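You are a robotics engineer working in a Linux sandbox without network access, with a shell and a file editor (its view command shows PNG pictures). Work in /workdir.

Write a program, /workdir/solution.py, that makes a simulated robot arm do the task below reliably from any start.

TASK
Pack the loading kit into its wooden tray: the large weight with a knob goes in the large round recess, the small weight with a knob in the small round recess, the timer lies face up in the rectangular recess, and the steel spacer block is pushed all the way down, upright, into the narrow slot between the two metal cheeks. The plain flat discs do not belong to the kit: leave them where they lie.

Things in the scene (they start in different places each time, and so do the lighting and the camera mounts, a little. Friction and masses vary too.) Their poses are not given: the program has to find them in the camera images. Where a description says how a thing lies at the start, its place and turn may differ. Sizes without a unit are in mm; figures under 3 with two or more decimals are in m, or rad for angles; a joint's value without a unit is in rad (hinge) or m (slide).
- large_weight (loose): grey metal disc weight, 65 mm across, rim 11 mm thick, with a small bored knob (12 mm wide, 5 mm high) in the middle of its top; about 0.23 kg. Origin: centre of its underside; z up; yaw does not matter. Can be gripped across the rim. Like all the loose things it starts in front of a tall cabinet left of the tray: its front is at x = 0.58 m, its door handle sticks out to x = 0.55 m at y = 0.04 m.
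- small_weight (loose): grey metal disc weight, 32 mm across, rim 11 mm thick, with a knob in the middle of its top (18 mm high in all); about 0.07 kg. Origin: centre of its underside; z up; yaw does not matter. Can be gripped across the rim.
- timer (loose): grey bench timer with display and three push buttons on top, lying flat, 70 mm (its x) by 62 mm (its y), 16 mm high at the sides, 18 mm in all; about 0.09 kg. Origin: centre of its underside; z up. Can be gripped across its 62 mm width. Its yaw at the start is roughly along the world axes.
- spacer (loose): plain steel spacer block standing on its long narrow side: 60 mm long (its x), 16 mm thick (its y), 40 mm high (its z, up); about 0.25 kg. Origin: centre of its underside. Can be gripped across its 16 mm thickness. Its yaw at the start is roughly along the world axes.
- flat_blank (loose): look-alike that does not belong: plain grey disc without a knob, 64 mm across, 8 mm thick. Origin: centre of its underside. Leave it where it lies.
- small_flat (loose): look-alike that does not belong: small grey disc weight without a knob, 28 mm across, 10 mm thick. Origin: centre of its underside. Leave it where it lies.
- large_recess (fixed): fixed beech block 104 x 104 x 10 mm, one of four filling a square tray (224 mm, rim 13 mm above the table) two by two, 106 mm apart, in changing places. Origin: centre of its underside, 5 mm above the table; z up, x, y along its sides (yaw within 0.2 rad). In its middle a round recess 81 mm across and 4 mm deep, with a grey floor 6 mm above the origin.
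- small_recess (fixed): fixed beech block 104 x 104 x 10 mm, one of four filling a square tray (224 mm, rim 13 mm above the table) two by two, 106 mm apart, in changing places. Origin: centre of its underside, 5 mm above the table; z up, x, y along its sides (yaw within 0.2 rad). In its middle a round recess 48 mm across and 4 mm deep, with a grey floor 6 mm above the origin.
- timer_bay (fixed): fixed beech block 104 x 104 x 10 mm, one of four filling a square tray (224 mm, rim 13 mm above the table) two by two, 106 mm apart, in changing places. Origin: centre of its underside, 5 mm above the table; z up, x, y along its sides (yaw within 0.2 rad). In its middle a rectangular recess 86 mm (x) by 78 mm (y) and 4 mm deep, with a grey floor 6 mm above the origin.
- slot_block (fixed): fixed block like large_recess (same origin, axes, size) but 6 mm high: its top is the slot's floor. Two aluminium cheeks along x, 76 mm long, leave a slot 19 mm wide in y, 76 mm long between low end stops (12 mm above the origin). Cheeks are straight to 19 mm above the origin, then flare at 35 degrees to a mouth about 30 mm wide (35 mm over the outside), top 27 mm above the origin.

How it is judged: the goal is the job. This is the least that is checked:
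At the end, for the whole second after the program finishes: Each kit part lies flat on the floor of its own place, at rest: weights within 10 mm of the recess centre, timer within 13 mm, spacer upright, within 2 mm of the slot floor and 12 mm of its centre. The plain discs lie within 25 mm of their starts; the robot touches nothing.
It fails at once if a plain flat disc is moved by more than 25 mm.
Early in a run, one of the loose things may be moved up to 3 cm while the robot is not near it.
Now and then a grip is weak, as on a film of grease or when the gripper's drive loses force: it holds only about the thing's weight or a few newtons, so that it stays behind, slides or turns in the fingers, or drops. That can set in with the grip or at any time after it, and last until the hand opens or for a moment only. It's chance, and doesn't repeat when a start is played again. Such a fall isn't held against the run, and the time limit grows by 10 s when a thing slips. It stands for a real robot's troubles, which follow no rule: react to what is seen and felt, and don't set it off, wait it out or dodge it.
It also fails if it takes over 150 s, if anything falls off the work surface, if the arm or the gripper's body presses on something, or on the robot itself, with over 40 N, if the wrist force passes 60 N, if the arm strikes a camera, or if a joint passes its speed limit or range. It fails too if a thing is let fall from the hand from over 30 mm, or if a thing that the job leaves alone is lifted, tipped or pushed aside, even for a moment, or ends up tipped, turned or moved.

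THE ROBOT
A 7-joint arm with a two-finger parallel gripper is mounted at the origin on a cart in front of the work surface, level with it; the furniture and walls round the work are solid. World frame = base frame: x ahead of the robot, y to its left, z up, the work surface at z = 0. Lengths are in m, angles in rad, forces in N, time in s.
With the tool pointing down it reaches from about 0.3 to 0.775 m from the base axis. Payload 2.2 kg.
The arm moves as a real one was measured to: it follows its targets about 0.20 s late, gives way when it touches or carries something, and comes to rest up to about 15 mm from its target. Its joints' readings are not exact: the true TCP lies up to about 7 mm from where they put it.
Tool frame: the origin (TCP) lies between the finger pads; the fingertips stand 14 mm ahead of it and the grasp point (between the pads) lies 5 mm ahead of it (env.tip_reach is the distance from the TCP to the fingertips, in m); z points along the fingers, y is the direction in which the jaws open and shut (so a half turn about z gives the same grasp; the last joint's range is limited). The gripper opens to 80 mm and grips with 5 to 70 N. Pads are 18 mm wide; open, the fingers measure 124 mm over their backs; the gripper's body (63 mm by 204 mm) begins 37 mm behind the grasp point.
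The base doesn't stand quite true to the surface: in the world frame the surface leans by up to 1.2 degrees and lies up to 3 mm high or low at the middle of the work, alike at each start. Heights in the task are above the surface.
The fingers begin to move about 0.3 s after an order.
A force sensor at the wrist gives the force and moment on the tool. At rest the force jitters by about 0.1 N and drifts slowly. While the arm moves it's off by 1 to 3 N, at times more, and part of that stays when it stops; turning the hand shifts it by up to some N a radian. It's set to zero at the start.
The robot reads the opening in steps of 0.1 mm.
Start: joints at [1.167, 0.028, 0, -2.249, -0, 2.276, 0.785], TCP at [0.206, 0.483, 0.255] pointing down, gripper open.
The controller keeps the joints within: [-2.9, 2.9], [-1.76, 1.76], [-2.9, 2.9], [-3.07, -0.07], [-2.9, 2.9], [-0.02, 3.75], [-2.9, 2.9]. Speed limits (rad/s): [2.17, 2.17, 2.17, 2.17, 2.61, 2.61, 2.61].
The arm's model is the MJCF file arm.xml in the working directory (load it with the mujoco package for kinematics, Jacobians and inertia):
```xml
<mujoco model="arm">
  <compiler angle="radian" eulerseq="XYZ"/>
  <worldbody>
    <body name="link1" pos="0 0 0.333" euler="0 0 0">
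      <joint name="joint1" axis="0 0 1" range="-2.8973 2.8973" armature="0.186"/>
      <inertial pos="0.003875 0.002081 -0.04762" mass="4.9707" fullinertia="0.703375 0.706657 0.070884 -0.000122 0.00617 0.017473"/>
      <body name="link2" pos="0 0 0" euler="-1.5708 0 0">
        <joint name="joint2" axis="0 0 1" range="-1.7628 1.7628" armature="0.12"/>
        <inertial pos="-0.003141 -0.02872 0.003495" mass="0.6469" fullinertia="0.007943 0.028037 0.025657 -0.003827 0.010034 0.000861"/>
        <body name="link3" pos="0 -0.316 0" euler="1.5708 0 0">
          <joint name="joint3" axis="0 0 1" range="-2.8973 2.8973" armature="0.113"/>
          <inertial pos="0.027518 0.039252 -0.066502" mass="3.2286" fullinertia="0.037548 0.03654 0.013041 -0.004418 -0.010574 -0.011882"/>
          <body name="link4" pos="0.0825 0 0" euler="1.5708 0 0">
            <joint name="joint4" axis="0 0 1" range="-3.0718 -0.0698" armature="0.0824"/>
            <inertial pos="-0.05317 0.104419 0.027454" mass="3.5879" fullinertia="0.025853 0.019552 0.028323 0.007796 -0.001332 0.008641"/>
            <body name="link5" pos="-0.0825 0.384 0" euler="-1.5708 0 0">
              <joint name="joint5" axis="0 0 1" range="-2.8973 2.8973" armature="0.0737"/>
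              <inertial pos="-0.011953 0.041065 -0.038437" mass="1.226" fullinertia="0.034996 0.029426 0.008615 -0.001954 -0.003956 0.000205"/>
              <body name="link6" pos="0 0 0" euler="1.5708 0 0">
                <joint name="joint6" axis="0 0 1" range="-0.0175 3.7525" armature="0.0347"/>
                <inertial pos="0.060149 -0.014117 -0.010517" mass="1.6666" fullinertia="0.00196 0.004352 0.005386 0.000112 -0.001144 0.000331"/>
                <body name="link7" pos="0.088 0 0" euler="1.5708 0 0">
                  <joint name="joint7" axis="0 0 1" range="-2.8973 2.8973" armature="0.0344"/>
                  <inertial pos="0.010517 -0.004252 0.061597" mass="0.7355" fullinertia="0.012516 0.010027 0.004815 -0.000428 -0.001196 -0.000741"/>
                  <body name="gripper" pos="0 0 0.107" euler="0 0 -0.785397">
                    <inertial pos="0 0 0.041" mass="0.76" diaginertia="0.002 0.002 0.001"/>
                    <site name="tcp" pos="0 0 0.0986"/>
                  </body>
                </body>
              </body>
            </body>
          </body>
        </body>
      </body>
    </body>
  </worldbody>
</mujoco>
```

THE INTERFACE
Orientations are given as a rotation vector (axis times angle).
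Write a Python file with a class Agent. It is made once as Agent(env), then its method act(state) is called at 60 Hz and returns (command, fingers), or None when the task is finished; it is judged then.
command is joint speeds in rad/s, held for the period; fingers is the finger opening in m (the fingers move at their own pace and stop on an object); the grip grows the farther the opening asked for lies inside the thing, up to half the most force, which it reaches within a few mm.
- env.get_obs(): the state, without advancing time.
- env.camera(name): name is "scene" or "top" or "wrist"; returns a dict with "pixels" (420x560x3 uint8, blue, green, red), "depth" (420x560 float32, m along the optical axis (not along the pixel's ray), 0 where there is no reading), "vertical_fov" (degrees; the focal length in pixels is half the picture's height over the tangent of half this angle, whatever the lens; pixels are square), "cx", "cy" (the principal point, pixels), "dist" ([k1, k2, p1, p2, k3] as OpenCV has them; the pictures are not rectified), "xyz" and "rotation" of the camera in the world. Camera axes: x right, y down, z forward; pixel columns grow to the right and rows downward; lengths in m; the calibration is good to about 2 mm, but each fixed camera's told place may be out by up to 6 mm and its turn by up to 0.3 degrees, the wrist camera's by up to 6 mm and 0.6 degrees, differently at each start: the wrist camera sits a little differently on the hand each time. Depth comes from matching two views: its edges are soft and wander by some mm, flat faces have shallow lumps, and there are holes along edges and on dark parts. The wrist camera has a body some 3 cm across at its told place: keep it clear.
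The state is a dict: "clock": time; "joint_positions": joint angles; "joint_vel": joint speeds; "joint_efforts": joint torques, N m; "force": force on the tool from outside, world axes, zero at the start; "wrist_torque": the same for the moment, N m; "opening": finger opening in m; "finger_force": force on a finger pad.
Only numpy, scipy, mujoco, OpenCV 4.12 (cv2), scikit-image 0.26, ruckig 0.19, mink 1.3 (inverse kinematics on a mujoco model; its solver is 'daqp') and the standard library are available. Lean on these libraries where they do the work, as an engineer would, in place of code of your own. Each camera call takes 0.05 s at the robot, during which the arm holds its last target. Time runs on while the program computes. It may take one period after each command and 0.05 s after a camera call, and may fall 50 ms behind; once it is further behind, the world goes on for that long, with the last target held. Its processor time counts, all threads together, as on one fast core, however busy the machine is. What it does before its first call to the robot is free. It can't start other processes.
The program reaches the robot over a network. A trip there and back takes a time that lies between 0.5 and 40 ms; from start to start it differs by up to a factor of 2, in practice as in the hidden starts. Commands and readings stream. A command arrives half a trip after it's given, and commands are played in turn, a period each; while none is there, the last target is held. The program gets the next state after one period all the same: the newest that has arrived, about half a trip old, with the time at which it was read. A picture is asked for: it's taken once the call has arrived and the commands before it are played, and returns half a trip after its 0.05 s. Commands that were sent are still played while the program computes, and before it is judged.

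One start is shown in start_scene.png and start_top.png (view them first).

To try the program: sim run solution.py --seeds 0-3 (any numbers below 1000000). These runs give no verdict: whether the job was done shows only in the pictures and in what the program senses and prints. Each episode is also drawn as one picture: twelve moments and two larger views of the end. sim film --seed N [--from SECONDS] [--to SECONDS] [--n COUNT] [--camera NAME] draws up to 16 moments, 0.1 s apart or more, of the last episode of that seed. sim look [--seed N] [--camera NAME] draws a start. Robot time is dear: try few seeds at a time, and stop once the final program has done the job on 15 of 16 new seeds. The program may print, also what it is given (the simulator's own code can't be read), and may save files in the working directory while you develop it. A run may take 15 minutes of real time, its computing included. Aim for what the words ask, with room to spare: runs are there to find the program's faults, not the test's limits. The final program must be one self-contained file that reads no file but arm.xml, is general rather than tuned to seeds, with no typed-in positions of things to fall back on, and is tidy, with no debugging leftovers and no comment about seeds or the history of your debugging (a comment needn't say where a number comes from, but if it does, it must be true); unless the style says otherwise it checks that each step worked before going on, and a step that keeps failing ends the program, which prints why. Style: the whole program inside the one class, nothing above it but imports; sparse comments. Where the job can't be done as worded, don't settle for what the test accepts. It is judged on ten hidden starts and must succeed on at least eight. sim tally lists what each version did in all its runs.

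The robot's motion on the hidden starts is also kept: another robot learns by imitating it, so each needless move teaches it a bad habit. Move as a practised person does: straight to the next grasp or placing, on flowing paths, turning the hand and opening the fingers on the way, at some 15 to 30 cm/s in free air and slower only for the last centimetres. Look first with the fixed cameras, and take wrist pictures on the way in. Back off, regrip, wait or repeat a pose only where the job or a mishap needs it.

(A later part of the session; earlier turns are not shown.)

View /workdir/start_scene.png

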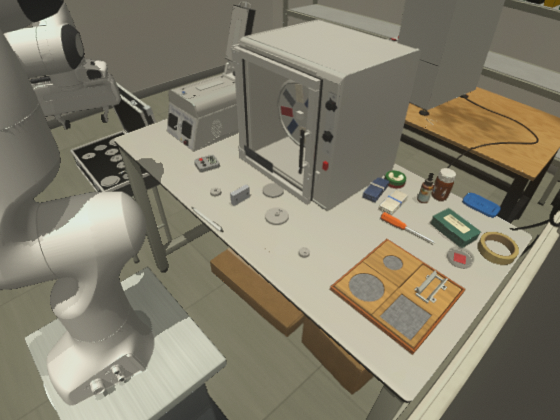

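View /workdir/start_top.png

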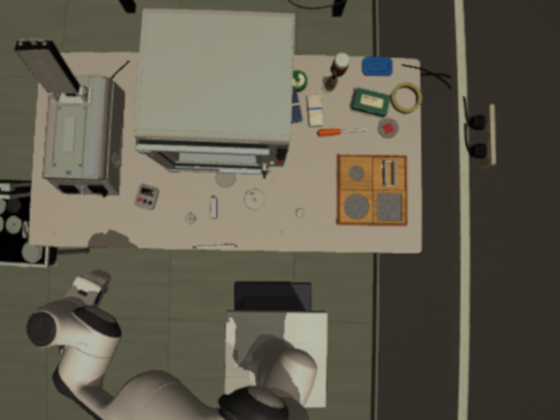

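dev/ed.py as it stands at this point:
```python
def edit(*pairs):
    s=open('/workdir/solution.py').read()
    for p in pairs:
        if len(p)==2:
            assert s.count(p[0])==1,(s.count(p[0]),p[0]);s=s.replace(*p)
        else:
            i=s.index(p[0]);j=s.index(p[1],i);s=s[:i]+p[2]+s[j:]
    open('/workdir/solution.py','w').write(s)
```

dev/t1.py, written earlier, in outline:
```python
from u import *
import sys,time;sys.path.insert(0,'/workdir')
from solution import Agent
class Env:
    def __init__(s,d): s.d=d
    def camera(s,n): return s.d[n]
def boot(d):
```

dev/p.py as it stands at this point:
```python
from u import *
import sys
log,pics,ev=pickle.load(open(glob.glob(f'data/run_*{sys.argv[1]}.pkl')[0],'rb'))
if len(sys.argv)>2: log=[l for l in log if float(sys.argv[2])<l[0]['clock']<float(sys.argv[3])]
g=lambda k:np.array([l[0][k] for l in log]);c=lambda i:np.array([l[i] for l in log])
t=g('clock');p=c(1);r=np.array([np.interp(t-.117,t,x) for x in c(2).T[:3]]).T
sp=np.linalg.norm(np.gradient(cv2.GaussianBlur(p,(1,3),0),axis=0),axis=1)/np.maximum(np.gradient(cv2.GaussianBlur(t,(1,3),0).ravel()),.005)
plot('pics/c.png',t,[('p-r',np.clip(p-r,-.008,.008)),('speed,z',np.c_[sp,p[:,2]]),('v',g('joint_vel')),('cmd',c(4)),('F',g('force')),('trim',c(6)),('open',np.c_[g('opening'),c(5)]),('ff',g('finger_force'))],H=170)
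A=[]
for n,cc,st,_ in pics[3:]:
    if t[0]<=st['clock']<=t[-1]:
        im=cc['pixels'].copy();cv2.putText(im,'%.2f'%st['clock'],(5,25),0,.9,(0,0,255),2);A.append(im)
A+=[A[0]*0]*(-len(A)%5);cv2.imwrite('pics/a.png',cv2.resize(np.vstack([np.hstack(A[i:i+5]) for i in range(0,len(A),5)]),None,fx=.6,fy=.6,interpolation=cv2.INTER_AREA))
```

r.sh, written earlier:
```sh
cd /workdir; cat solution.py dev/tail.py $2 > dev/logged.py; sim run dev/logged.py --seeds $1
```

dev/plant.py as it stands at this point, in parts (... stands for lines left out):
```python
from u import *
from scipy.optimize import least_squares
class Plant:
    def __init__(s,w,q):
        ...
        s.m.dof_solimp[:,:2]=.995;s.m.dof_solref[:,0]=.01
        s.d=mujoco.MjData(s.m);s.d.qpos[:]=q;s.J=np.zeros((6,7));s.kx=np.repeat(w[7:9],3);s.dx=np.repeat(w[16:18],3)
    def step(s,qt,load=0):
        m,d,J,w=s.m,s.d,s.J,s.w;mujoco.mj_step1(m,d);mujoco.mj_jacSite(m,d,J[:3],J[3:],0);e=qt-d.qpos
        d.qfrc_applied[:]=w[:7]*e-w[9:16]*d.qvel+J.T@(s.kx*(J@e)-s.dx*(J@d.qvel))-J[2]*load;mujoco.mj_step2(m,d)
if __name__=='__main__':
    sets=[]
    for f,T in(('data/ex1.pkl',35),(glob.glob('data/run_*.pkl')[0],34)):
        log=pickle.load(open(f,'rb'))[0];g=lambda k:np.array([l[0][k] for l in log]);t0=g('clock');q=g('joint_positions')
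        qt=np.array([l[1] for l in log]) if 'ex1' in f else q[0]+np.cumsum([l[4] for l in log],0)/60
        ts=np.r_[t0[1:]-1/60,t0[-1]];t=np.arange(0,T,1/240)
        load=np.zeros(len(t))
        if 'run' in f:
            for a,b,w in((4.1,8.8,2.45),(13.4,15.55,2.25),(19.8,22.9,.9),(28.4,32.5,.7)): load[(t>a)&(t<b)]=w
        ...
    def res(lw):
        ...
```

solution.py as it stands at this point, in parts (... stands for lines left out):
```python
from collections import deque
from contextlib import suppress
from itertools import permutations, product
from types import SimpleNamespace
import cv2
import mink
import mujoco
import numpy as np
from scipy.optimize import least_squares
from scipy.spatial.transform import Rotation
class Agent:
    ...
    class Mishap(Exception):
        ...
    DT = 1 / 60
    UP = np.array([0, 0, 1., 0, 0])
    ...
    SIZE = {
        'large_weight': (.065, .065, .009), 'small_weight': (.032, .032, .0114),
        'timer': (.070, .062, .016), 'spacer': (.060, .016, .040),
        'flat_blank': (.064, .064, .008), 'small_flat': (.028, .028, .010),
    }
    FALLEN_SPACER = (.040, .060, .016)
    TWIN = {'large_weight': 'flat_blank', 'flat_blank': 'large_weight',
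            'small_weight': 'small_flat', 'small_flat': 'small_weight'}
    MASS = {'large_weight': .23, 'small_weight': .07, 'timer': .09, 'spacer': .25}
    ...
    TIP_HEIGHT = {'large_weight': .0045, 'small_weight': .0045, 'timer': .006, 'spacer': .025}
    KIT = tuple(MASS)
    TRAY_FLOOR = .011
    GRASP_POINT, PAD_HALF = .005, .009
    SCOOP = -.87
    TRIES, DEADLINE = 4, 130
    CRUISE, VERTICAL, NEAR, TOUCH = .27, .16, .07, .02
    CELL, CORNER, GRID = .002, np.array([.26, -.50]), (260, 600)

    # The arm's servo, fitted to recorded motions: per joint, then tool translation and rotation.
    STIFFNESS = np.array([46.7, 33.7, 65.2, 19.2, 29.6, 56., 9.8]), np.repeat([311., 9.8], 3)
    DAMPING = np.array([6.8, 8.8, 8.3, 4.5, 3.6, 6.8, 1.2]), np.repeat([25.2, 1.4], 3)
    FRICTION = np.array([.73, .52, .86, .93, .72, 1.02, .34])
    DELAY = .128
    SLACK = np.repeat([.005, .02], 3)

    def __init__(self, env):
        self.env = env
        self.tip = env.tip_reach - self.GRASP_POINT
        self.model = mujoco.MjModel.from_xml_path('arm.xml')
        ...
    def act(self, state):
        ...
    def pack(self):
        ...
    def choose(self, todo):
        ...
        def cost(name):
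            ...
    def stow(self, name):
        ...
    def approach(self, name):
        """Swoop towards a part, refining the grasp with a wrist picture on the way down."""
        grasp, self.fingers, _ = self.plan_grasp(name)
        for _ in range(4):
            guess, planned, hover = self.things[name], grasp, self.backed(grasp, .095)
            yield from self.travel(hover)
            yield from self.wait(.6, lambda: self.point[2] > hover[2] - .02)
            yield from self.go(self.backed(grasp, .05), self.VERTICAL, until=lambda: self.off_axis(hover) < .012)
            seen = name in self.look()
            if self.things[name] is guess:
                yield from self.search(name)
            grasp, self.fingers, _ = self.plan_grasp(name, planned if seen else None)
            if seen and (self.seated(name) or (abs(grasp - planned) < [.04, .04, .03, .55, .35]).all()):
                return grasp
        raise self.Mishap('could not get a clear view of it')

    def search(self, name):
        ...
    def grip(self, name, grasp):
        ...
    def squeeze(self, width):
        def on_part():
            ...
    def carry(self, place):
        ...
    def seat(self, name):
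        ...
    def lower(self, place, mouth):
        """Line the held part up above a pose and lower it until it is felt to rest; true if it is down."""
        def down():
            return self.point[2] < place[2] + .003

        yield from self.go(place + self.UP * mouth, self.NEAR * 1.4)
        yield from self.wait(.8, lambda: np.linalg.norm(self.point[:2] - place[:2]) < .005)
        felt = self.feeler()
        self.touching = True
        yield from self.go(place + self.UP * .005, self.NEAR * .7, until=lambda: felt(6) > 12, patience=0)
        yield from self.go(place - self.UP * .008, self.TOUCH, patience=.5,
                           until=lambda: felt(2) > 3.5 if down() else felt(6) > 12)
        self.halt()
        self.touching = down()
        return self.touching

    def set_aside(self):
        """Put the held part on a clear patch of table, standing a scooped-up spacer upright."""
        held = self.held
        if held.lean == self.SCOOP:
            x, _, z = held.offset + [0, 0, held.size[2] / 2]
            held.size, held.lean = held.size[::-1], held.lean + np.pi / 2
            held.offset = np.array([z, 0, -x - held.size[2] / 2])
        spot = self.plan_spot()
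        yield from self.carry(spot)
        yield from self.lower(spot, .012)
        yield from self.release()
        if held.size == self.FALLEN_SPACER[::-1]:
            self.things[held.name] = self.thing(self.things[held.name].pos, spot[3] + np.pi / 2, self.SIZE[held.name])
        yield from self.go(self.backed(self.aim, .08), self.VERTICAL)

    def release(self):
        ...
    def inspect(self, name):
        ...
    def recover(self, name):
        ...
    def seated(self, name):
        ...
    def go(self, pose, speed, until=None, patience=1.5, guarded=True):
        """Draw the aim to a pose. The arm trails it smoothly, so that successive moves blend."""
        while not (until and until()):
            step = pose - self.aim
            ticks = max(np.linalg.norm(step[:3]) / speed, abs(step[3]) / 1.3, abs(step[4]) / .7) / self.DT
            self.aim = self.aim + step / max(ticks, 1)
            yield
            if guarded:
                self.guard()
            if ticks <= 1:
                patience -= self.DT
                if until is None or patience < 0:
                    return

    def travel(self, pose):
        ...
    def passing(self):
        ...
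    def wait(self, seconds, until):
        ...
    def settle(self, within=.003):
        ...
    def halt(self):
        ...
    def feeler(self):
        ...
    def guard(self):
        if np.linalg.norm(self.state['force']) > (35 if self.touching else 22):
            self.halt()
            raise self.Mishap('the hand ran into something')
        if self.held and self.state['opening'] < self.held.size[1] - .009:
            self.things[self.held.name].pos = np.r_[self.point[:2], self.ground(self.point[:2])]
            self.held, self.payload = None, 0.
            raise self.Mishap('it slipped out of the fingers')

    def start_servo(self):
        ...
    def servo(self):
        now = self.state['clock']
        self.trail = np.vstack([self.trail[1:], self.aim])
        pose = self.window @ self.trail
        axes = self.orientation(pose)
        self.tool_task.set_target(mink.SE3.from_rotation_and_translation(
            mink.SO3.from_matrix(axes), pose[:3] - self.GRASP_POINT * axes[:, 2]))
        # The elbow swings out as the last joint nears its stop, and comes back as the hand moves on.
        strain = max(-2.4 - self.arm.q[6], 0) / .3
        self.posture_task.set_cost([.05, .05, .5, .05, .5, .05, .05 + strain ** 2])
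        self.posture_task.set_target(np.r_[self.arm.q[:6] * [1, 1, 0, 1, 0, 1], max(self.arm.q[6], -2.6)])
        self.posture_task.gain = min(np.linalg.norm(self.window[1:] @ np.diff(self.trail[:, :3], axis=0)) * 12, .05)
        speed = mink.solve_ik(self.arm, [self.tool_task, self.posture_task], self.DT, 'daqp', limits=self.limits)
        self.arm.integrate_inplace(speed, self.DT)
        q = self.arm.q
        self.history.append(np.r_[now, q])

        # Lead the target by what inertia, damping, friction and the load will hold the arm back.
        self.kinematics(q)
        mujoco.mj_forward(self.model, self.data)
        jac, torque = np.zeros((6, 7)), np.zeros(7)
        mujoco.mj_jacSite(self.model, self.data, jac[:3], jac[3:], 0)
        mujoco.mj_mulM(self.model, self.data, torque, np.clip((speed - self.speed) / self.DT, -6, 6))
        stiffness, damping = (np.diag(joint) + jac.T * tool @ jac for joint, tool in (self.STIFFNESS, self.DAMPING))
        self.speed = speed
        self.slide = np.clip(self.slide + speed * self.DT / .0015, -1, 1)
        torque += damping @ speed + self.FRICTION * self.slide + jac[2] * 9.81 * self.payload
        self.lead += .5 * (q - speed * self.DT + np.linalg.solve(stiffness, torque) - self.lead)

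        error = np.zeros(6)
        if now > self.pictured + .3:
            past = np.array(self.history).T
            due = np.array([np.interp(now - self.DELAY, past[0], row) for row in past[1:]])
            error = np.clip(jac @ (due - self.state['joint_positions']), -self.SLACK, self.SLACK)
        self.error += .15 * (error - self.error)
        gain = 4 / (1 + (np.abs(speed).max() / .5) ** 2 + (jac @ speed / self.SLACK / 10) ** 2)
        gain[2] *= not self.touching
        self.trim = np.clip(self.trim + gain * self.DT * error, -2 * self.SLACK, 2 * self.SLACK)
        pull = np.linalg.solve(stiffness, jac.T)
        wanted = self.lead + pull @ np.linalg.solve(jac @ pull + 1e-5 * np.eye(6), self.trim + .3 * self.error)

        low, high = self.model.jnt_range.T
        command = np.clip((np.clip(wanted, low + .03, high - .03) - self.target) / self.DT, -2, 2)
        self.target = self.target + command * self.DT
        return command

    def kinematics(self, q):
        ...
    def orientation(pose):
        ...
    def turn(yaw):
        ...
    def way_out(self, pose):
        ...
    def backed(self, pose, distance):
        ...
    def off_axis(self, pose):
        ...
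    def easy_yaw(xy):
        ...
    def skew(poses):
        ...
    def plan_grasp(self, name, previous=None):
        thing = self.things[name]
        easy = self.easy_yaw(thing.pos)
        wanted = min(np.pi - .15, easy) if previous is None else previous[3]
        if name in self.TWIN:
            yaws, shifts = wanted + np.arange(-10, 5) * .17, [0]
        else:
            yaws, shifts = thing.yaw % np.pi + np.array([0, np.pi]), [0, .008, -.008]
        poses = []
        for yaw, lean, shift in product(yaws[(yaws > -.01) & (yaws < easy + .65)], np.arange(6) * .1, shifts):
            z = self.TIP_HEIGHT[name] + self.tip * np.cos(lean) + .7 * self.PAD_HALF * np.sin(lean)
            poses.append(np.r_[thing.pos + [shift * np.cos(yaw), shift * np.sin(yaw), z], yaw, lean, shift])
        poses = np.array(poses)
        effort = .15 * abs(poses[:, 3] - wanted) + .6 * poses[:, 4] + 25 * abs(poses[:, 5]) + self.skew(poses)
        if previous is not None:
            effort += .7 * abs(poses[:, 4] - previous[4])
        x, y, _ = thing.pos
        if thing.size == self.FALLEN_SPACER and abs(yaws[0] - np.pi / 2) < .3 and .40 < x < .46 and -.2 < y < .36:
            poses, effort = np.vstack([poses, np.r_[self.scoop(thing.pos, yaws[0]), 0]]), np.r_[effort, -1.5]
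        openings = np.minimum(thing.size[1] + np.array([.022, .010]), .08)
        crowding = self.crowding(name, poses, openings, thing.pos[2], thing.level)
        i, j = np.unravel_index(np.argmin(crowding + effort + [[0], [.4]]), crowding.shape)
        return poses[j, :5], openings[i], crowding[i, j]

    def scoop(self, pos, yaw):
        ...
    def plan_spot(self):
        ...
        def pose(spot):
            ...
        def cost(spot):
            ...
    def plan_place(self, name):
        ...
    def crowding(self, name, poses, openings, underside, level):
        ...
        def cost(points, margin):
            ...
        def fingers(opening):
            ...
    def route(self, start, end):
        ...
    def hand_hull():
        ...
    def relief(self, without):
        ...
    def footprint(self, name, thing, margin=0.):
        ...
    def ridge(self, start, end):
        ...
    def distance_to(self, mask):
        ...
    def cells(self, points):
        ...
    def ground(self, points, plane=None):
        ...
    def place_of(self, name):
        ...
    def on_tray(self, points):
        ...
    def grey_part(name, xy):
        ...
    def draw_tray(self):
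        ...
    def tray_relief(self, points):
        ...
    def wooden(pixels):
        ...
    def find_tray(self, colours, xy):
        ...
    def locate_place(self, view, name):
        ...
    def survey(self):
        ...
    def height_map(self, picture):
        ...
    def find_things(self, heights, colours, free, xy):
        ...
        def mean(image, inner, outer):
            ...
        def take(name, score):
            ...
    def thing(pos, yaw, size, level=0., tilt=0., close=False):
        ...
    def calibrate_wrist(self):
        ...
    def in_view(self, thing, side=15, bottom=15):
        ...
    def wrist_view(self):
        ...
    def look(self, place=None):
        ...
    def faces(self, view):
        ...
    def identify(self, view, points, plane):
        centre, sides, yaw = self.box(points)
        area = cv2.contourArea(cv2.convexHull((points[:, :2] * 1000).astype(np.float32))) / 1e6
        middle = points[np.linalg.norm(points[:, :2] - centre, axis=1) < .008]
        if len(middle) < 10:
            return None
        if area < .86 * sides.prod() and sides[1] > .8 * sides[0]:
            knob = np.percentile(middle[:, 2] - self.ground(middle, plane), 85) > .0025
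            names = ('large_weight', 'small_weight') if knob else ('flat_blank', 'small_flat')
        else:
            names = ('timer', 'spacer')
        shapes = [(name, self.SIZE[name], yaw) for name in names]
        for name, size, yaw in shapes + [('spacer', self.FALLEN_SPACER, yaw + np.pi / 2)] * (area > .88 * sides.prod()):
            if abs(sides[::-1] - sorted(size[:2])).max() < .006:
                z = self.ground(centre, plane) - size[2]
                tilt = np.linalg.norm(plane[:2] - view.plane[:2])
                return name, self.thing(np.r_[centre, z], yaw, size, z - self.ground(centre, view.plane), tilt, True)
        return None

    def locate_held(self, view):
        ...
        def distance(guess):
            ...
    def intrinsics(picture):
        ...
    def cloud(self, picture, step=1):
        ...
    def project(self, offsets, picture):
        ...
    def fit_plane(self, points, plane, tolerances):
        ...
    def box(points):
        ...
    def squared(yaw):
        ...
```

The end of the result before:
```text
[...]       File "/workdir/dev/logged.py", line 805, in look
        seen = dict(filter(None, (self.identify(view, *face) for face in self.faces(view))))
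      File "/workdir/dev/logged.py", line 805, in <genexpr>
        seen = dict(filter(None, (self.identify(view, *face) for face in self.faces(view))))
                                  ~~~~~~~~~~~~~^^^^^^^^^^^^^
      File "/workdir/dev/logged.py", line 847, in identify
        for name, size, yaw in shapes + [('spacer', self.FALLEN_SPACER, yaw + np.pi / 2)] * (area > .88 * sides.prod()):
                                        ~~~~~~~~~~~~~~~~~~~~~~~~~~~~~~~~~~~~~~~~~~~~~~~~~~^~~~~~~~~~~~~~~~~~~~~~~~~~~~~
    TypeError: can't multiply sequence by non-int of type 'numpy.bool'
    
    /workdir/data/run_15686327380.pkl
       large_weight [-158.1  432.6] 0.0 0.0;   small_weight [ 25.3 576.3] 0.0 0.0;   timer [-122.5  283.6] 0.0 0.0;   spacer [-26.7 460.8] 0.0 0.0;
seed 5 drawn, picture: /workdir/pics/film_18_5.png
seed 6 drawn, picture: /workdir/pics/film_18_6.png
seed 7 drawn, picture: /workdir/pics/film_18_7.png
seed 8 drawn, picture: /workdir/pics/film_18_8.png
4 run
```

```bash
cd /workdir; cat > dev/e4.py <<'E'
from ed import edit
edit(("""        for name, size, yaw in shapes + [('spacer', self.FALLEN_SPACER, yaw + np.pi / 2)] * (area > .88 * sides.prod()):
""","""        if area > .88 * sides.prod():
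            shapes.append(('spacer', self.FALLEN_SPACER, yaw + np.pi / 2))
        for name, size, yaw in shapes:
"""),
("""            ticks = max(np.linalg.norm(step[:3]) / speed, abs(step[3]) / 1.3, abs(step[4]) / .7) / self.DT
""","""            ticks = max(np.linalg.norm(step[:3]) / speed, np.hypot(step[3] / 1.3, step[4] / .6)) / self.DT
            ticks *= max(1, np.abs(self.speed[:6]).max() / 1.1) ** 2
"""),
("""        self.posture_task.gain = min(np.linalg.norm(self.window[1:] @ np.diff(self.trail[:, :3], axis=0)) * 12, .05)
""","""        stride = self.window[1:] @ np.diff(self.trail, axis=0)
        self.posture_task.gain = min(np.linalg.norm(stride * [12, 12, 12, 3, 3]), .05)
"""))
E
python3 dev/e4.py
cat > dev/replay.py <<'E'
from t1 import *
for f in sorted(glob.glob('data/run_*.pkl')):
    log,pics,ev=pickle.load(open(f,'rb'));d={n:c for n,c,_,_ in pics[:3]};d['st']=pics[0][2];a=boot(d);o=[]
    for n,c,st,b in pics[3:]:
        a.held,a.things,a.tray=pickle.loads(b);d['wrist']=c;o.append('+'.join(k[:2]+k[-1] for k in a.look()) or '-')
        if a.held: v=a.wrist_view();a.locate_place(v,a.held.name);a.locate_held(v)
    print(f[-8:-4],*o)
E
export OMP_NUM_THREADS=1 OPENBLAS_NUM_THREADS=1; python3 dev/t5.py | cut -c1-110 | awk 'NR%3==0'; python3 dev/replay.py && sh dev/r.sh 5-8
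```

```text
0.43 -0.19 0 [0.    0.001 0.    0.001 0.001 0.005] dev 0.02 v 0.81 bulge 0.51 0.24 q3,5 [0.6 1.3] -2.87 [-0.3 
0.405 -0.05 -0.3 [0.    0.    0.    0.    0.001 0.004] dev 0.019 v 0.82 bulge 0.47 0.24 q3,5 [0.6 1.2] -2.84 [
0.455 -0.05 -0.3 [0.    0.001 0.    0.    0.001 0.004] dev 0.019 v 0.82 bulge 0.51 0.24 q3,5 [0.6 1.2] -2.74 [
0.405 0.1 0.3 [0.    0.001 0.    0.002 0.002 0.001] dev 0.012 v 0.8 bulge 0.52 0.24 q3,5 [0.3 0.9] -2.71 [ 0.2
0.455 0.1 0.3 [0.001 0.001 0.    0.001 0.002 0.001] dev 0.012 v 0.8 bulge 0.55 0.24 q3,5 [0.4 0.9] -2.65 [ 0.2
0.43 0.22 0 [0.    0.    0.    0.    0.    0.003] dev 0.002 v 0.7 bulge 0.52 0.24 q3,5 [0.4 1.5] -2.49 [ 0.5  
0.405 0.35 -0.3 [0.    0.    0.    0.002 0.    0.003] dev 0.002 v 0.62 bulge 0.48 0.24 q3,5 [0.6 2.3] -2.37 [ 
0.455 0.35 -0.3 [0.    0.    0.001 0.002 0.    0.003] dev 0.002 v 0.64 bulge 0.52 0.24 q3,5 [0.6 2.1] -2.33 [ 
1453 spr+smt - spr tir+lat - lat tir - tir flk+smt - smt
0464 flk+tir - tir spr - - spr lat+smt - lat smt - smt
8078 flk+lat - lat tir - tir spr+smt lat spr smt - smt
1762 smt smt+lat - lat tir+spr - spr tir - tir smt - smt
1627 smt smt+tir+smt - tir lat - lat flk+spr+smt - - spr smt - smt
3658 smt
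5392 smt
3431 smt+tir
7380 lat
seed 5: ran (43.38 s, 0.23 s of it while the program computed)
  peaks (forces smoothed over 0.04 s; joint_speed as a share of its limit): {'wrist_N': 6.47, 'joint_speed': 0.64}
  printed:
    timer: it slipped out of the fingers
    large_weight: it slipped out of the fingers
    All four parts were seen lying in their places.
    /workdir/data/run_15838523515.pkl
       large_weight [-0.7 -1. ] 11.0 0.001;   small_weight [-2.  -0.6] 11.0 0.032;   timer [ 0.1 -0.5] 11.1 0.009;   spacer [ 1.5 -1.3] 10.9 0.004;
seed 6: ran (34.38 s, 0.24 s of it while the program computed)
  peaks (forces smoothed over 0.04 s; joint_speed as a share of its limit): {'wrist_N': 5.37, 'joint_speed': 0.6}
  printed:
    All four parts were seen lying in their places.
    /workdir/data/run_15825242432.pkl
       large_weight [-0.6 -2. ] 11.0 0.001;   small_weight [-0.5 -1.7] 11.0 0.031;   timer [1.5 0.2] 11.2 0.009;   spacer [2.3 0. ] 11.1 0.003;
seed 7: ran (36.84 s, 0.21 s of it while the program computed)
  peaks (forces smoothed over 0.04 s; joint_speed as a share of its limit): {'wrist_N': 4.18, 'joint_speed': 0.61}
  printed:
    All four parts were seen lying in their places.
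    /workdir/data/run_15828864270.pkl
       large_weight [3.6 1.1] 11.0 0.0;   small_weight [ 1.6 -1.5] 11.0 0.027;   timer [ 2.8 -1.1] 11.2 0.009;   spacer [ 2.3 -0. ] 11.0 0.002;
seed 8: ran (38.98 s, 0.23 s of it while the program computed)
  peaks (forces smoothed over 0.04 s; joint_speed as a share of its limit): {'wrist_N': 4.99, 'joint_speed': 0.66}
  printed:
    large_weight: it slipped out of the fingers
    All four parts were seen lying in their places.
    /workdir/data/run_15837047027.pkl
       large_weight [2.8 0.6] 11.0 0.001;   small_weight [ 0.6 -0.8] 11.0 0.036;   timer [ 1.1 -0.4] 11.2 0.008;   spacer [ 1.  -0.3] 11.1 0.003;
seed 5 drawn, picture: /workdir/pics/film_22_5.png
seed 6 drawn, picture: /workdir/pics/film_22_6.png
seed 7 drawn, picture: /workdir/pics/film_22_7.png
seed 8 drawn, picture: /workdir/pics/film_22_8.png
4 run
```

```bash
cd /workdir; cut -c1-230 data/run_*3515.txt; echo; cut -c1-230 data/run_*7027.txt | head -16; python3 dev/p.py 7027; cp pics/c.png pics/b.png; python3 dev/p.py 3515
```

View /workdir/pics/c.png

View /workdir/pics/b.png

```text
1.0 look () [0.2652 0.4565 0.2201] [('small_flat', array([0.4309, 0.3609, 0.0079]), 1.78, -0.0001, 0.016)]
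2.28 look () [0.5019 0.367  0.1083] [('small_flat', array([0.4321, 0.3572, 0.0055]), 1.47, -0.0001, 0.004), ('timer', array([0.5178, 0.3611, 0.0063]), 3.05, 0.0002, 0.008)]
2.28 GRIP timer [0.5178 0.3611 0.0209 3.0476 0.    ] 0.08
3.92 gripped [-0.0002 -0.0001 -0.0005] 0.06174 34.982072710990906
4.38 RECOVER timer [0.5192 0.3622 0.039 ] 0.052605 0.0
5.03 look () [0.5134 0.3528 0.1068] [('timer', array([0.5181, 0.3596, 0.0061]), 3.03, 0.0002, 0.009)]
5.03 GRIP timer [0.5181 0.3596 0.0207 3.0319 0.    ] 0.08
6.69 gripped [ 0.0001 -0.0004 -0.0005] 0.061950000000000005 15.39605051279068
9.57 tray shift [ 0.0055 -0.0055  0.    ]
9.57 held [ 0.0002 -0.     -0.0141] 0.0 -> [ 0.0002  0.     -0.0142] 0.0 None
11.09 release [ 0.0005 -0.0011  0.0003] [-1.3346 -0.5642  3.3298]
12.04 tray shift [0. 0. 0.]
12.04 look ('timer',) [ 0.5156 -0.2155  0.0613] [('timer', array([ 0.5144, -0.2184,  0.0094]), 3.07, 0.0111, 0.009)]
13.64 look () [0.4289 0.0705 0.1026] [('large_weight', array([0.4302, 0.0773, 0.0029]), 0.64, 0.0, 0.002), ('small_weight', array([0.448 , 0.1391, 0.0038]), 0.48, -0.0, 0.03)]
13.64 GRIP large_weight [0.4302 0.0773 0.016  2.1416 0.    ] 0.08
15.59 gripped [-0.0004  0.0001 -0.0005] 0.061215000000000006 35.03174480344569
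15.96 RECOVER large_weight [0.433  0.078  0.0239] 0.055125 0.0
17.32 look () [0.433  0.0726 0.1092] [('large_weight', array([0.4324, 0.0766, 0.0029]), 1.01, -0.0, 0.002), ('small_weight', array([0.448 , 0.1397, 0.0039]), 0.71, -0.0, 0.032)]
17.32 GRIP large_weight [0.4324 0.0766 0.016  3.5016 0.    ] 0.08
19.24 gripped [ 0.0002 -0.001  -0.0006] 0.0609 34.71621041050639
21.52 tray shift [ 0.0002 -0.001   0.    ]
21.52 held [-0.0002 -0.     -0.0125] 0.0 -> [-0.0004  0.     -0.013 ] 0.0 None
22.53 release [-0.0005 -0.0011 -0.    ] [-5.1501  1.858   1.592 ]
23.48 tray shift [-0.0005 -0.0005  0.    ]
23.48 look ('large_weight',) [ 0.6116 -0.3323  0.0566] [('large_weight', array([ 0.6099, -0.3338,  0.0071]), 2.36, 0.011, 0.001)]
25.82 look () [0.4481 0.1279 0.1055] [('small_weight', array([0.4487, 0.14  , 0.0035]), 2.99, 0.0, 0.036)]
25.82 GRIP small_weight [0.4487 0.14   0.0166 2.9916 0.    ] 0.054
27.5 gripped [-0.0001 -0.0001 -0.0005] 0.029715000000000002 35.09825156030574
29.9 tray shift [0. 0. 0.]
29.9 held [-0.0001 -0.     -0.0126] 0.0 -> [-0.0006  0.     -0.013 ] 0.0 None
30.98 release [-0.0005  0.     -0.0001] [-4.7364  2.5712  8.9033]
31.93 tray shift [-0.001   0.0001  0.    ]
31.93 look ('small_weight',) [ 0.504  -0.3263  0.0569] [('small_weight', array([ 0.5031, -0.3241,  0.0082]), 2.77, 0.011, 0.032)]
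34.42 look () [0.4971 0.2104 0.1189] [('spacer', array([0.5016, 0.2178, 0.004 ]), 3.06, -0.0, 0.005)]
34.42 GRIP spacer [0.5016 0.2178 0.0376 3.0617 0.    ] 0.038
36.07 gripped [ 0.     -0.0006 -0.0004] 0.01575 34.917513728141785
38.67 tray shift [0.0021 0.0008 0.    ]
38.67 held [ 0.0001 -0.     -0.0332] 0.0 -> [-0.0002  0.     -0.0337] 0.0 None
40.37 release [ 0.0004 -0.0012 -0.0006] [-1.2398 -0.5223  1.6244]
41.32 tray shift [-0.0005  0.      0.    ]
41.32 look ('spacer',) [ 0.6215 -0.2258  0.0787] [('spacer', array([ 0.6214, -0.2285,  0.0082]), 3.06, 0.0109, 0.004)]

2.12 look () [0.4126 0.2821 0.1105] [('large_weight', array([0.4416, 0.285 , 0.007 ]), 3.04, 0.0, 0.002)]
2.12 GRIP large_weight [0.4416 0.285  0.0201 2.9916 0.    ] 0.08
3.99 gripped [ 0.0006  0.0004 -0.0001] 0.06153 34.53821903880453
4.28 RECOVER large_weight [0.444  0.2871 0.0242] 0.055545000000000004 0.0
4.83 look () [0.4387 0.2836 0.0918] [('large_weight', array([0.4417, 0.2852, 0.0065]), 2.94, 0.0001, 0.001)]
4.83 GRIP large_weight [0.4417 0.2852 0.0196 2.9916 0.    ] 0.08
6.72 gripped [-0.0001  0.0001 -0.0007] 0.061845000000000004 34.382250238932755
9.24 tray shift [ 0.0058 -0.0024  0.    ]
9.24 held [-0.0001  0.     -0.0124] 0.0 -> [-0.0005  0.     -0.0124] 0.0 None
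10.81 release [ 0.0011 -0.0003  0.    ] [-0.2018  0.653   2.0091]
11.78 tray shift [-0.0015  0.0003  0.    ]
11.78 look ('large_weight',) [ 0.583  -0.1593  0.0604] [('large_weight', array([ 0.5852, -0.161 ,  0.0103]), 0.69, 0.011, 0.001)]
13.1 look () [0.4625 0.0093 0.1023] [('timer', array([0.4698, 0.0212, 0.0029]), 2.94, 0.0003, 0.008)]
13.1 GRIP timer [0.4698 0.0212 0.0175 2.9402 0.    ] 0.08
14.7 gripped [ 0.     -0.0004 -0.0003] 0.06174 35.017536878585815
16.53 tray shift [ 0.0001 -0.001   0.    ]
```

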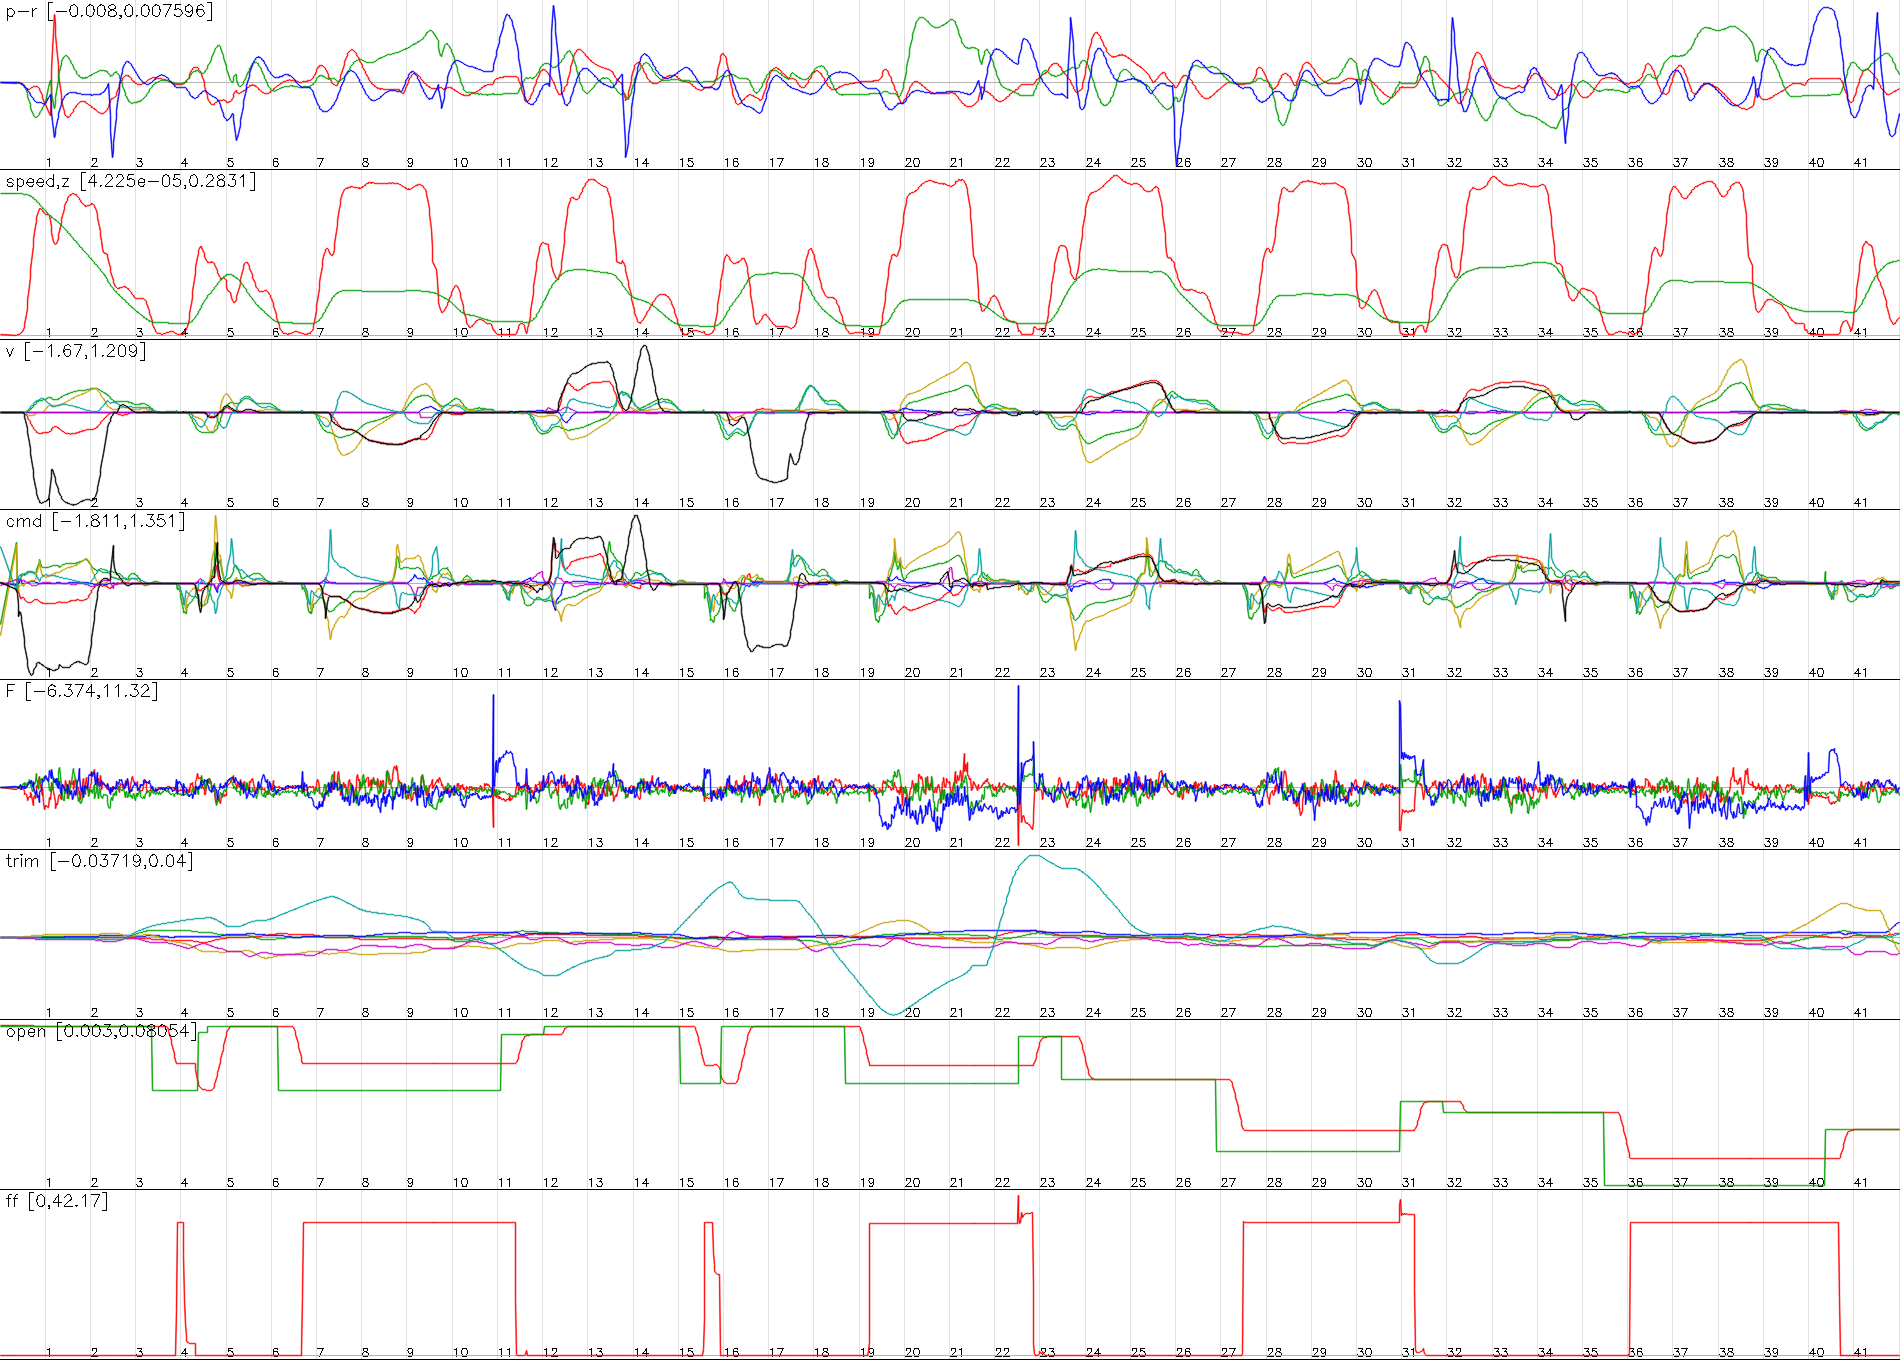

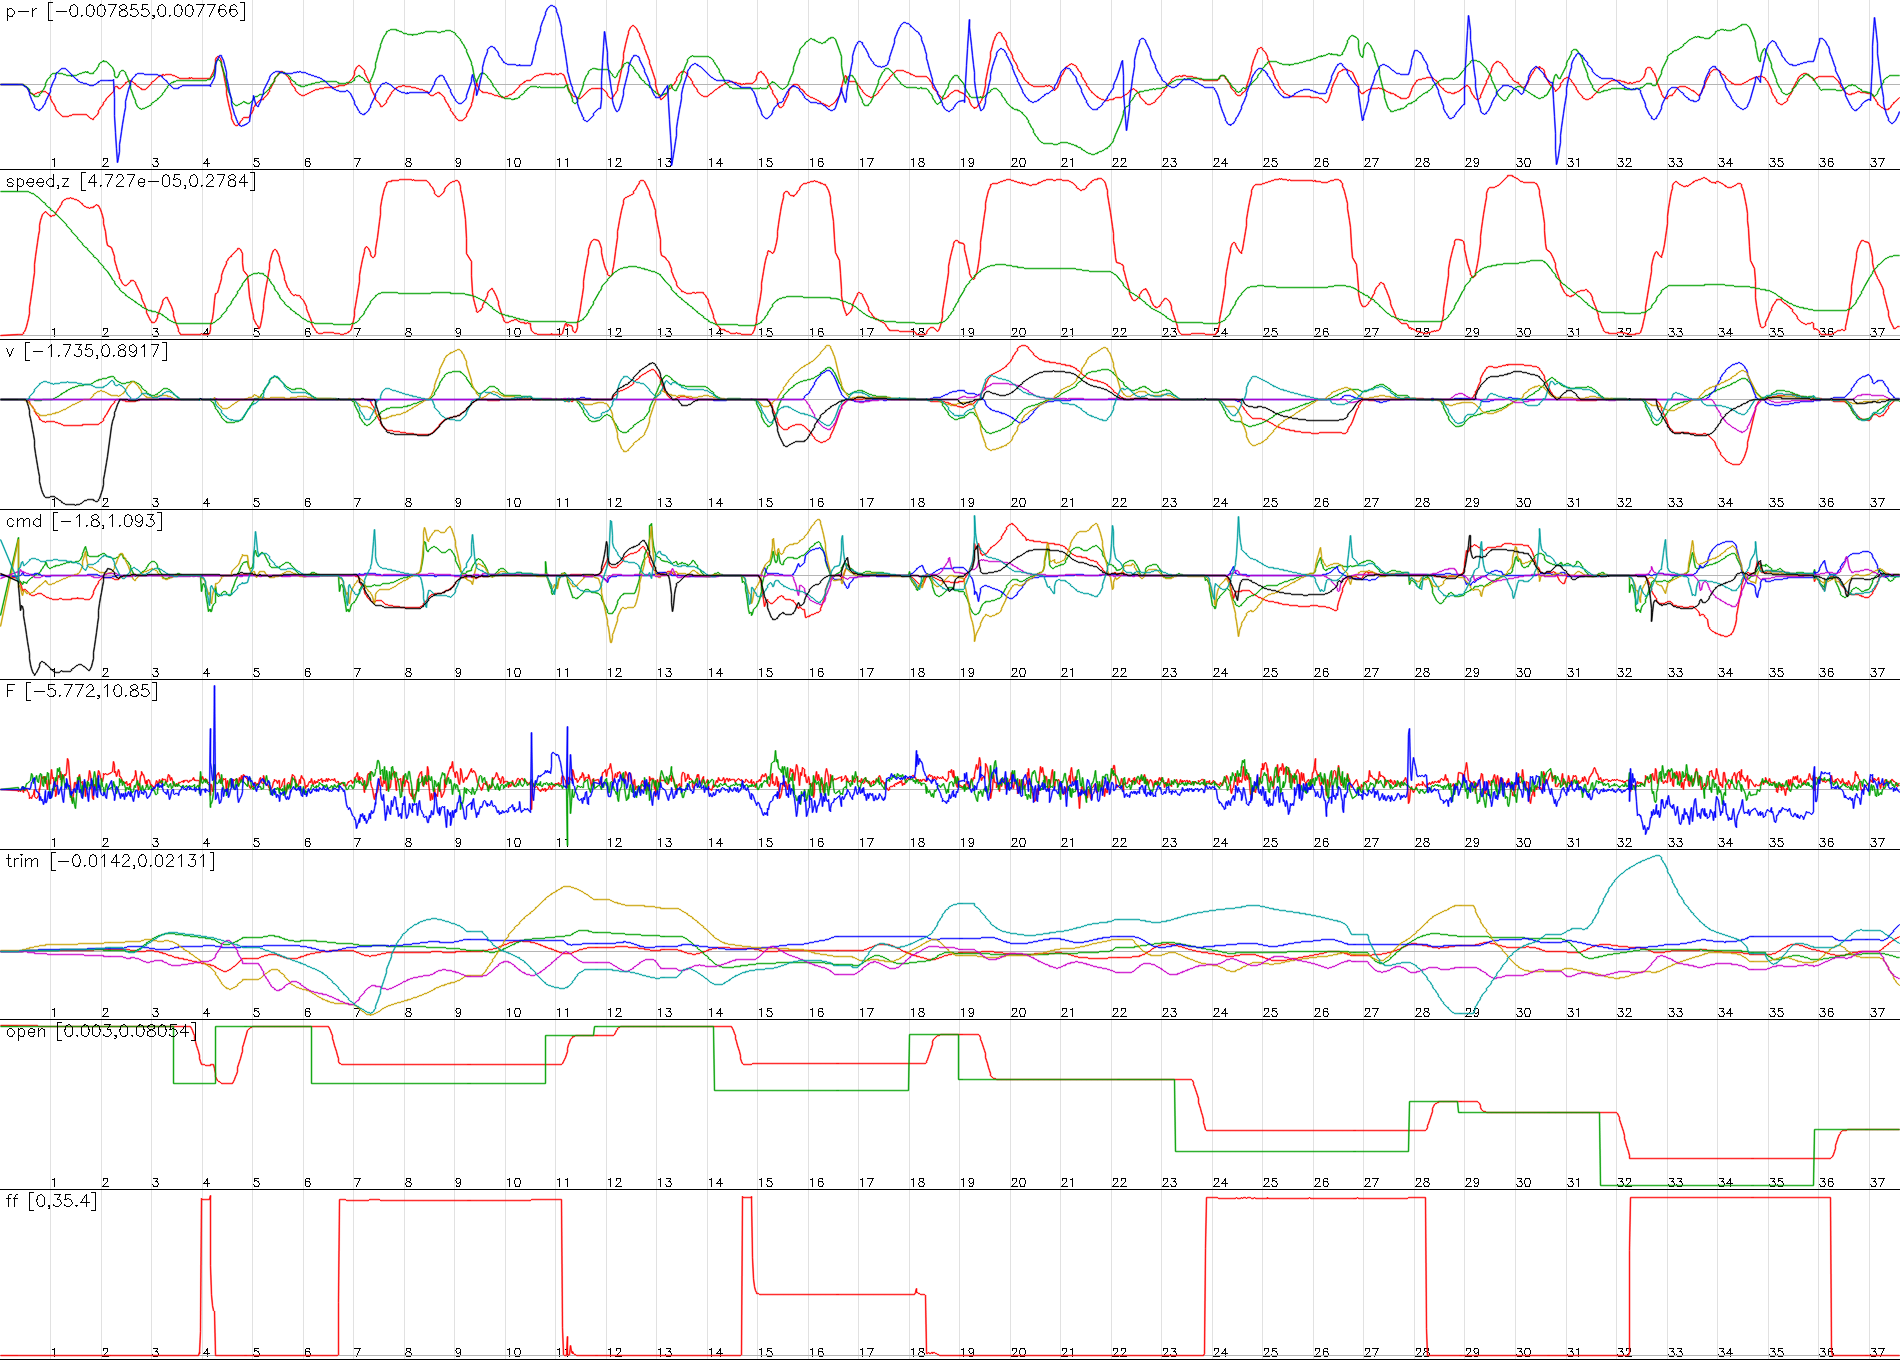

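```bash
cd /workdir; cat > dev/e5.py <<'E'
from ed import edit
edit(("""        grasp, self.fingers, _ = self.plan_grasp(name)
        for _ in range(4):""","""        overhead = np.linalg.norm(self.things[name].pos[:2] - self.point[:2]) < .04
        grasp, self.fingers, _ = self.plan_grasp(name, self.aim if overhead and self.aim[3] > 1.2 else None)
        for _ in range(4):"""),
("effort += .7 * abs(poses[:, 4] - previous[4])","effort += abs(poses[:, 3:5] - previous[3:]) @ [.4, .5]"),
("            self.things[self.held.name].pos = np.r_[self.point[:2], self.ground(self.point[:2])]\n",
"""            thing = self.things[self.held.name]
            if np.linalg.norm(thing.pos[:2] - self.point[:2]) > .02:
                thing.pos, thing.level = np.r_[self.point[:2], self.ground(self.point)], 0.
"""),
("        def down():\n","    def set_aside",'''        def stopped():
            return felt(6) > 12 or self.point[2] < place[2] + .0015 and (felt(1) > 4 or felt(4) > 1.3)

        yield from self.go(place + self.UP * mouth, self.NEAR * 1.4)
        yield from self.wait(.8, lambda: np.linalg.norm(self.point[:2] - place[:2]) < .005)
        felt = self.feeler()
        self.touching = True
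        yield from self.go(place + self.UP * .004, self.NEAR * .7, until=stopped, patience=0)
        yield from self.go(place - self.UP * .008, self.TOUCH, until=stopped, patience=.4)
        self.halt()
        self.touching = self.point[2] < place[2] + .003
        return self.touching

'''),
("        gain[2] *= not self.touching\n","        gain[2] *= not self.touching\n        self.trim[3:] *= 1 - 3 * np.abs(speed).max() * self.DT\n"),
("DELAY = .128","DELAY = .133"))
E
python3 dev/e5.py; sed -i 's/t-.117/t-.133/' dev/p.py
cat > dev/inj.py <<'E'

Logged = Agent
class Agent(Logged):
    DROPS = dict(DROPSPEC)
    until = -1
    def act(s, st):
        r = super().act(st)
        if r is None: return r
        h = s.held
        if h and h.name in s.DROPS and s.point[2] > .05 and s.point[1] < s.DROPS[h.name]:
            del s.DROPS[h.name]; s.until = st['clock'] + .25; s.wide = h.size[1] + .004; s.say('INJECT', h.name)
        return (r[0], s.wide) if st['clock'] < s.until else r
E
cat > dev/ri.sh <<'E'
sed "s/DROPSPEC/$2/" /workdir/dev/inj.py > /workdir/dev/inj2.py; sh /workdir/dev/r.sh $1 dev/inj2.py
E
sh dev/ri.sh 7 "spacer=.33,small_weight=-.1,large_weight=-.05,timer=-.12"; cut -c1-250 $(ls -t data/run_*.txt | head -1) | grep -v "tray shift"
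```

```text
seed 7: ran (60.38 s, 0.32 s of it while the program computed)
  peaks (forces smoothed over 0.04 s; joint_speed as a share of its limit): {'wrist_N': 7.37, 'joint_speed': 0.74}
  printed:
    large_weight: it slipped out of the fingers
    large_weight: it slipped out of the fingers
    timer: it slipped out of the fingers
    small_weight: it slipped out of the fingers
    spacer: it slipped out of the fingers
    spacer: the fingers did not close across it
    spacer: the fingers did not close across it
    spacer: the fingers did not close across it
    Stopped: spacer failed 4 times; not packed: spacer
    /workdir/data/run_16762096897.pkl
       large_weight [-0.3  0.1] 11.0 0.001;   small_weight [ 0.6 -0.3] 11.0 0.027;   timer [ 2.5 -2.3] 11.2 0.009;   spacer [-40.3 496.6] 0.1 0.003;
seed 7 drawn, picture: /workdir/pics/film_23_7.png
1 run
1.38 look () [0.308  0.3437 0.195 ] [('small_weight', array([0.4165, 0.3056, 0.0084]), 0.17, -0.0001, 0.021)]
2.57 look () [0.47   0.1247 0.1016] [('large_weight', array([0.479 , 0.1177, 0.0038]), 2.9, 0.0, 0.002), ('flat_blank', array([0.5033, 0.2101, 0.0054]), 0.0, -0.0, 0.002)]
2.57 GRIP large_weight [0.479  0.1177 0.0169 2.9916 0.    ] 0.08
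4.17 gripped [-0.0003  0.0002 -0.0005] 0.0609 35.07662025767786
4.53 RECOVER large_weight [0.4812 0.1187 0.0228] 0.055335 0.0
5.08 look () [0.4779 0.1086 0.0932] [('large_weight', array([0.4817, 0.1124, 0.0036]), 0.45, 0.0, 0.002)]
5.08 GRIP large_weight [0.4817 0.1124 0.0167 2.9913 0.    ] 0.08
7.01 gripped [ 0.     -0.0001 -0.0007] 0.0609 35.01586086847965
8.32 INJECT large_weight
8.89 held [ 0.     -0.     -0.0124] 0.0 -> [ 0.     -0.     -0.0124] 0.0 None
9.06 RECOVER large_weight [ 0.4746 -0.2042  0.059 ] 0.05586 0.0
10.18 look () [ 0.4749 -0.2091  0.1014] [('large_weight', array([ 0.4786, -0.1329,  0.007 ]), 0.29, 0.0073, 0.258)]
11.06 look () [ 0.4774 -0.1445  0.1097] [('large_weight', array([ 0.4796, -0.1328,  0.0078]), 2.84, 0.0075, 0.257)]
11.06 GRIP large_weight [ 0.4796 -0.1328  0.0209  1.4455  0.    ] 0.08
12.69 gripped [ 0.      0.     -0.0004] 0.060795 34.89986975233478
13.57 held [-0.      0.     -0.0127] 0.0 -> [ 0.0009  0.     -0.0125] -0.25680762837430937 None
15.22 release [-0.0011 -0.001  -0.0007] [-0.9042  1.5835  5.8584]
16.31 look ('large_weight',) [ 0.4753 -0.2151  0.0795] [('large_weight', array([ 0.4746, -0.2154,  0.0098]), 2.03, 0.011, 0.001)]
17.88 look () [ 0.4514 -0.0551  0.1047] [('timer', array([ 0.4528, -0.0467,  0.0019]), 2.97, 0.0002, 0.008), ('small_flat', array([0.5097, 0.029 , 0.0028]), 0.38, -0.0001, 0.006)]
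17.88 GRIP timer [ 0.4528 -0.0467  0.0165  2.9714  0.    ] 0.08
19.5 gripped [-0.     -0.0005 -0.0004] 0.06174 34.990548491477966
20.5 INJECT timer
21.23 RECOVER timer [ 0.5567 -0.2988  0.0649] 0.052815 0.0
22.52 look () [ 0.5364 -0.303   0.0957] []
23.4 look () [ 0.5544 -0.2998  0.1719] [('timer', array([ 0.5278, -0.2241,  0.0159]), 3.01, 0.0182, 0.078)]
24.19 look () [ 0.5321 -0.2334  0.1317] [('timer', array([ 0.5289, -0.2238,  0.017 ]), 3.0, 0.0182, 0.077)]
24.19 GRIP timer [ 0.5289 -0.2238  0.0316  2.9993  0.    ] 0.08
25.84 gripped [-0.0002  0.0003 -0.0005] 0.06174 34.96162533760071
26.82 held [-0.0003  0.     -0.0141] 0.0 -> [-0.0007  0.     -0.014 ] 0.06854712084268072 None
27.83 release [ 0.0009 -0.0004  0.0003] [-0.5612  0.1458  1.976 ]
28.78 look ('timer',) [ 0.5642 -0.3322  0.0602] [('timer', array([ 0.5712, -0.3347,  0.0086]), 3.05, 0.0112, 0.009)]
31.68 look () [0.4169 0.2944 0.106 ] [('small_weight', array([0.4161, 0.3018, 0.0068]), 3.03, 0.0001, 0.026)]
31.68 GRIP small_weight [0.4161 0.3018 0.0199 2.9916 0.    ] 0.054
33.37 gripped [-0.0002 -0.0002 -0.0005] 0.03087 15.147109968820587
35.63 INJECT small_weight
36.15 held [-0.0002 -0.     -0.0126] 0.0 -> [-0.0002 -0.     -0.0126] 0.0 None
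36.37 RECOVER small_weight [ 0.5785 -0.2235  0.0631] 0.022785 0.0
37.52 look () [ 0.569  -0.2291  0.0932] [('small_weight', array([ 0.5576, -0.2065,  0.013 ]), 0.81, 0.015, 0.021)]
37.52 GRIP small_weight [ 0.5576 -0.2065  0.0261  3.6716  0.    ] 0.054
39.6 gripped [ 0.0002 -0.0018 -0.0012] 0.030240000000000003 35.0204017314536
40.48 held [-0.0008 -0.     -0.0119] 0.0 -> [-0.0019  0.     -0.0121] 0.0 None
41.61 release [-0.001  -0.0011  0.0003] [-3.1109  3.7484  9.9356]
42.56 look ('small_weight',) [ 0.5801 -0.2245  0.058 ] [('small_weight', array([ 0.5808, -0.2273,  0.0094]), 2.68, 0.011, 0.027)]
45.36 look () [0.5022 0.3586 0.1219] [('spacer', array([0.5302, 0.3758, 0.0073]), 0.11, -0.0, 0.003)]
45.36 GRIP spacer [0.5223 0.3749 0.0409 3.2514 0.    ] 0.038
47.25 gripped [ 0.0006 -0.0003 -0.0004] 0.01575 34.905019998550415
48.13 INJECT spacer
48.87 RECOVER spacer [0.4594 0.1374 0.0954] 0.006825 0.0
49.72 look () [0.4606 0.1266 0.1229] [('spacer', array([0.4221, 0.1744, 0.0042]), 3.18, 0.0, 0.0), ('small_flat', array([0.513 , 0.0312, 0.0028]), 0.2, -0.0001, 0.003)]
49.72 GRIP spacer [0.4221 0.1744 0.0378 3.1803 0.    ] 0.08
51.97 RECOVER spacer [0.4228 0.1748 0.0377] 0.047145 0.0
52.8 look () [0.4189 0.1735 0.1148] [('spacer', array([0.4222, 0.1754, 0.0051]), 3.19, 0.0001, 0.003)]
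52.8 GRIP spacer [0.4222 0.1754 0.0387 3.1949 0.    ] 0.08
54.96 RECOVER spacer [0.4227 0.1747 0.0378] 0.047145 0.0
55.79 look () [0.4204 0.1753 0.1154] [('spacer', array([0.4231, 0.1758, 0.0051]), 3.19, 0.0001, 0.003)]
55.79 GRIP spacer [0.4231 0.1758 0.0387 3.1903 0.    ] 0.08
57.98 RECOVER spacer [0.423  0.1768 0.0378] 0.047145 0.0
```

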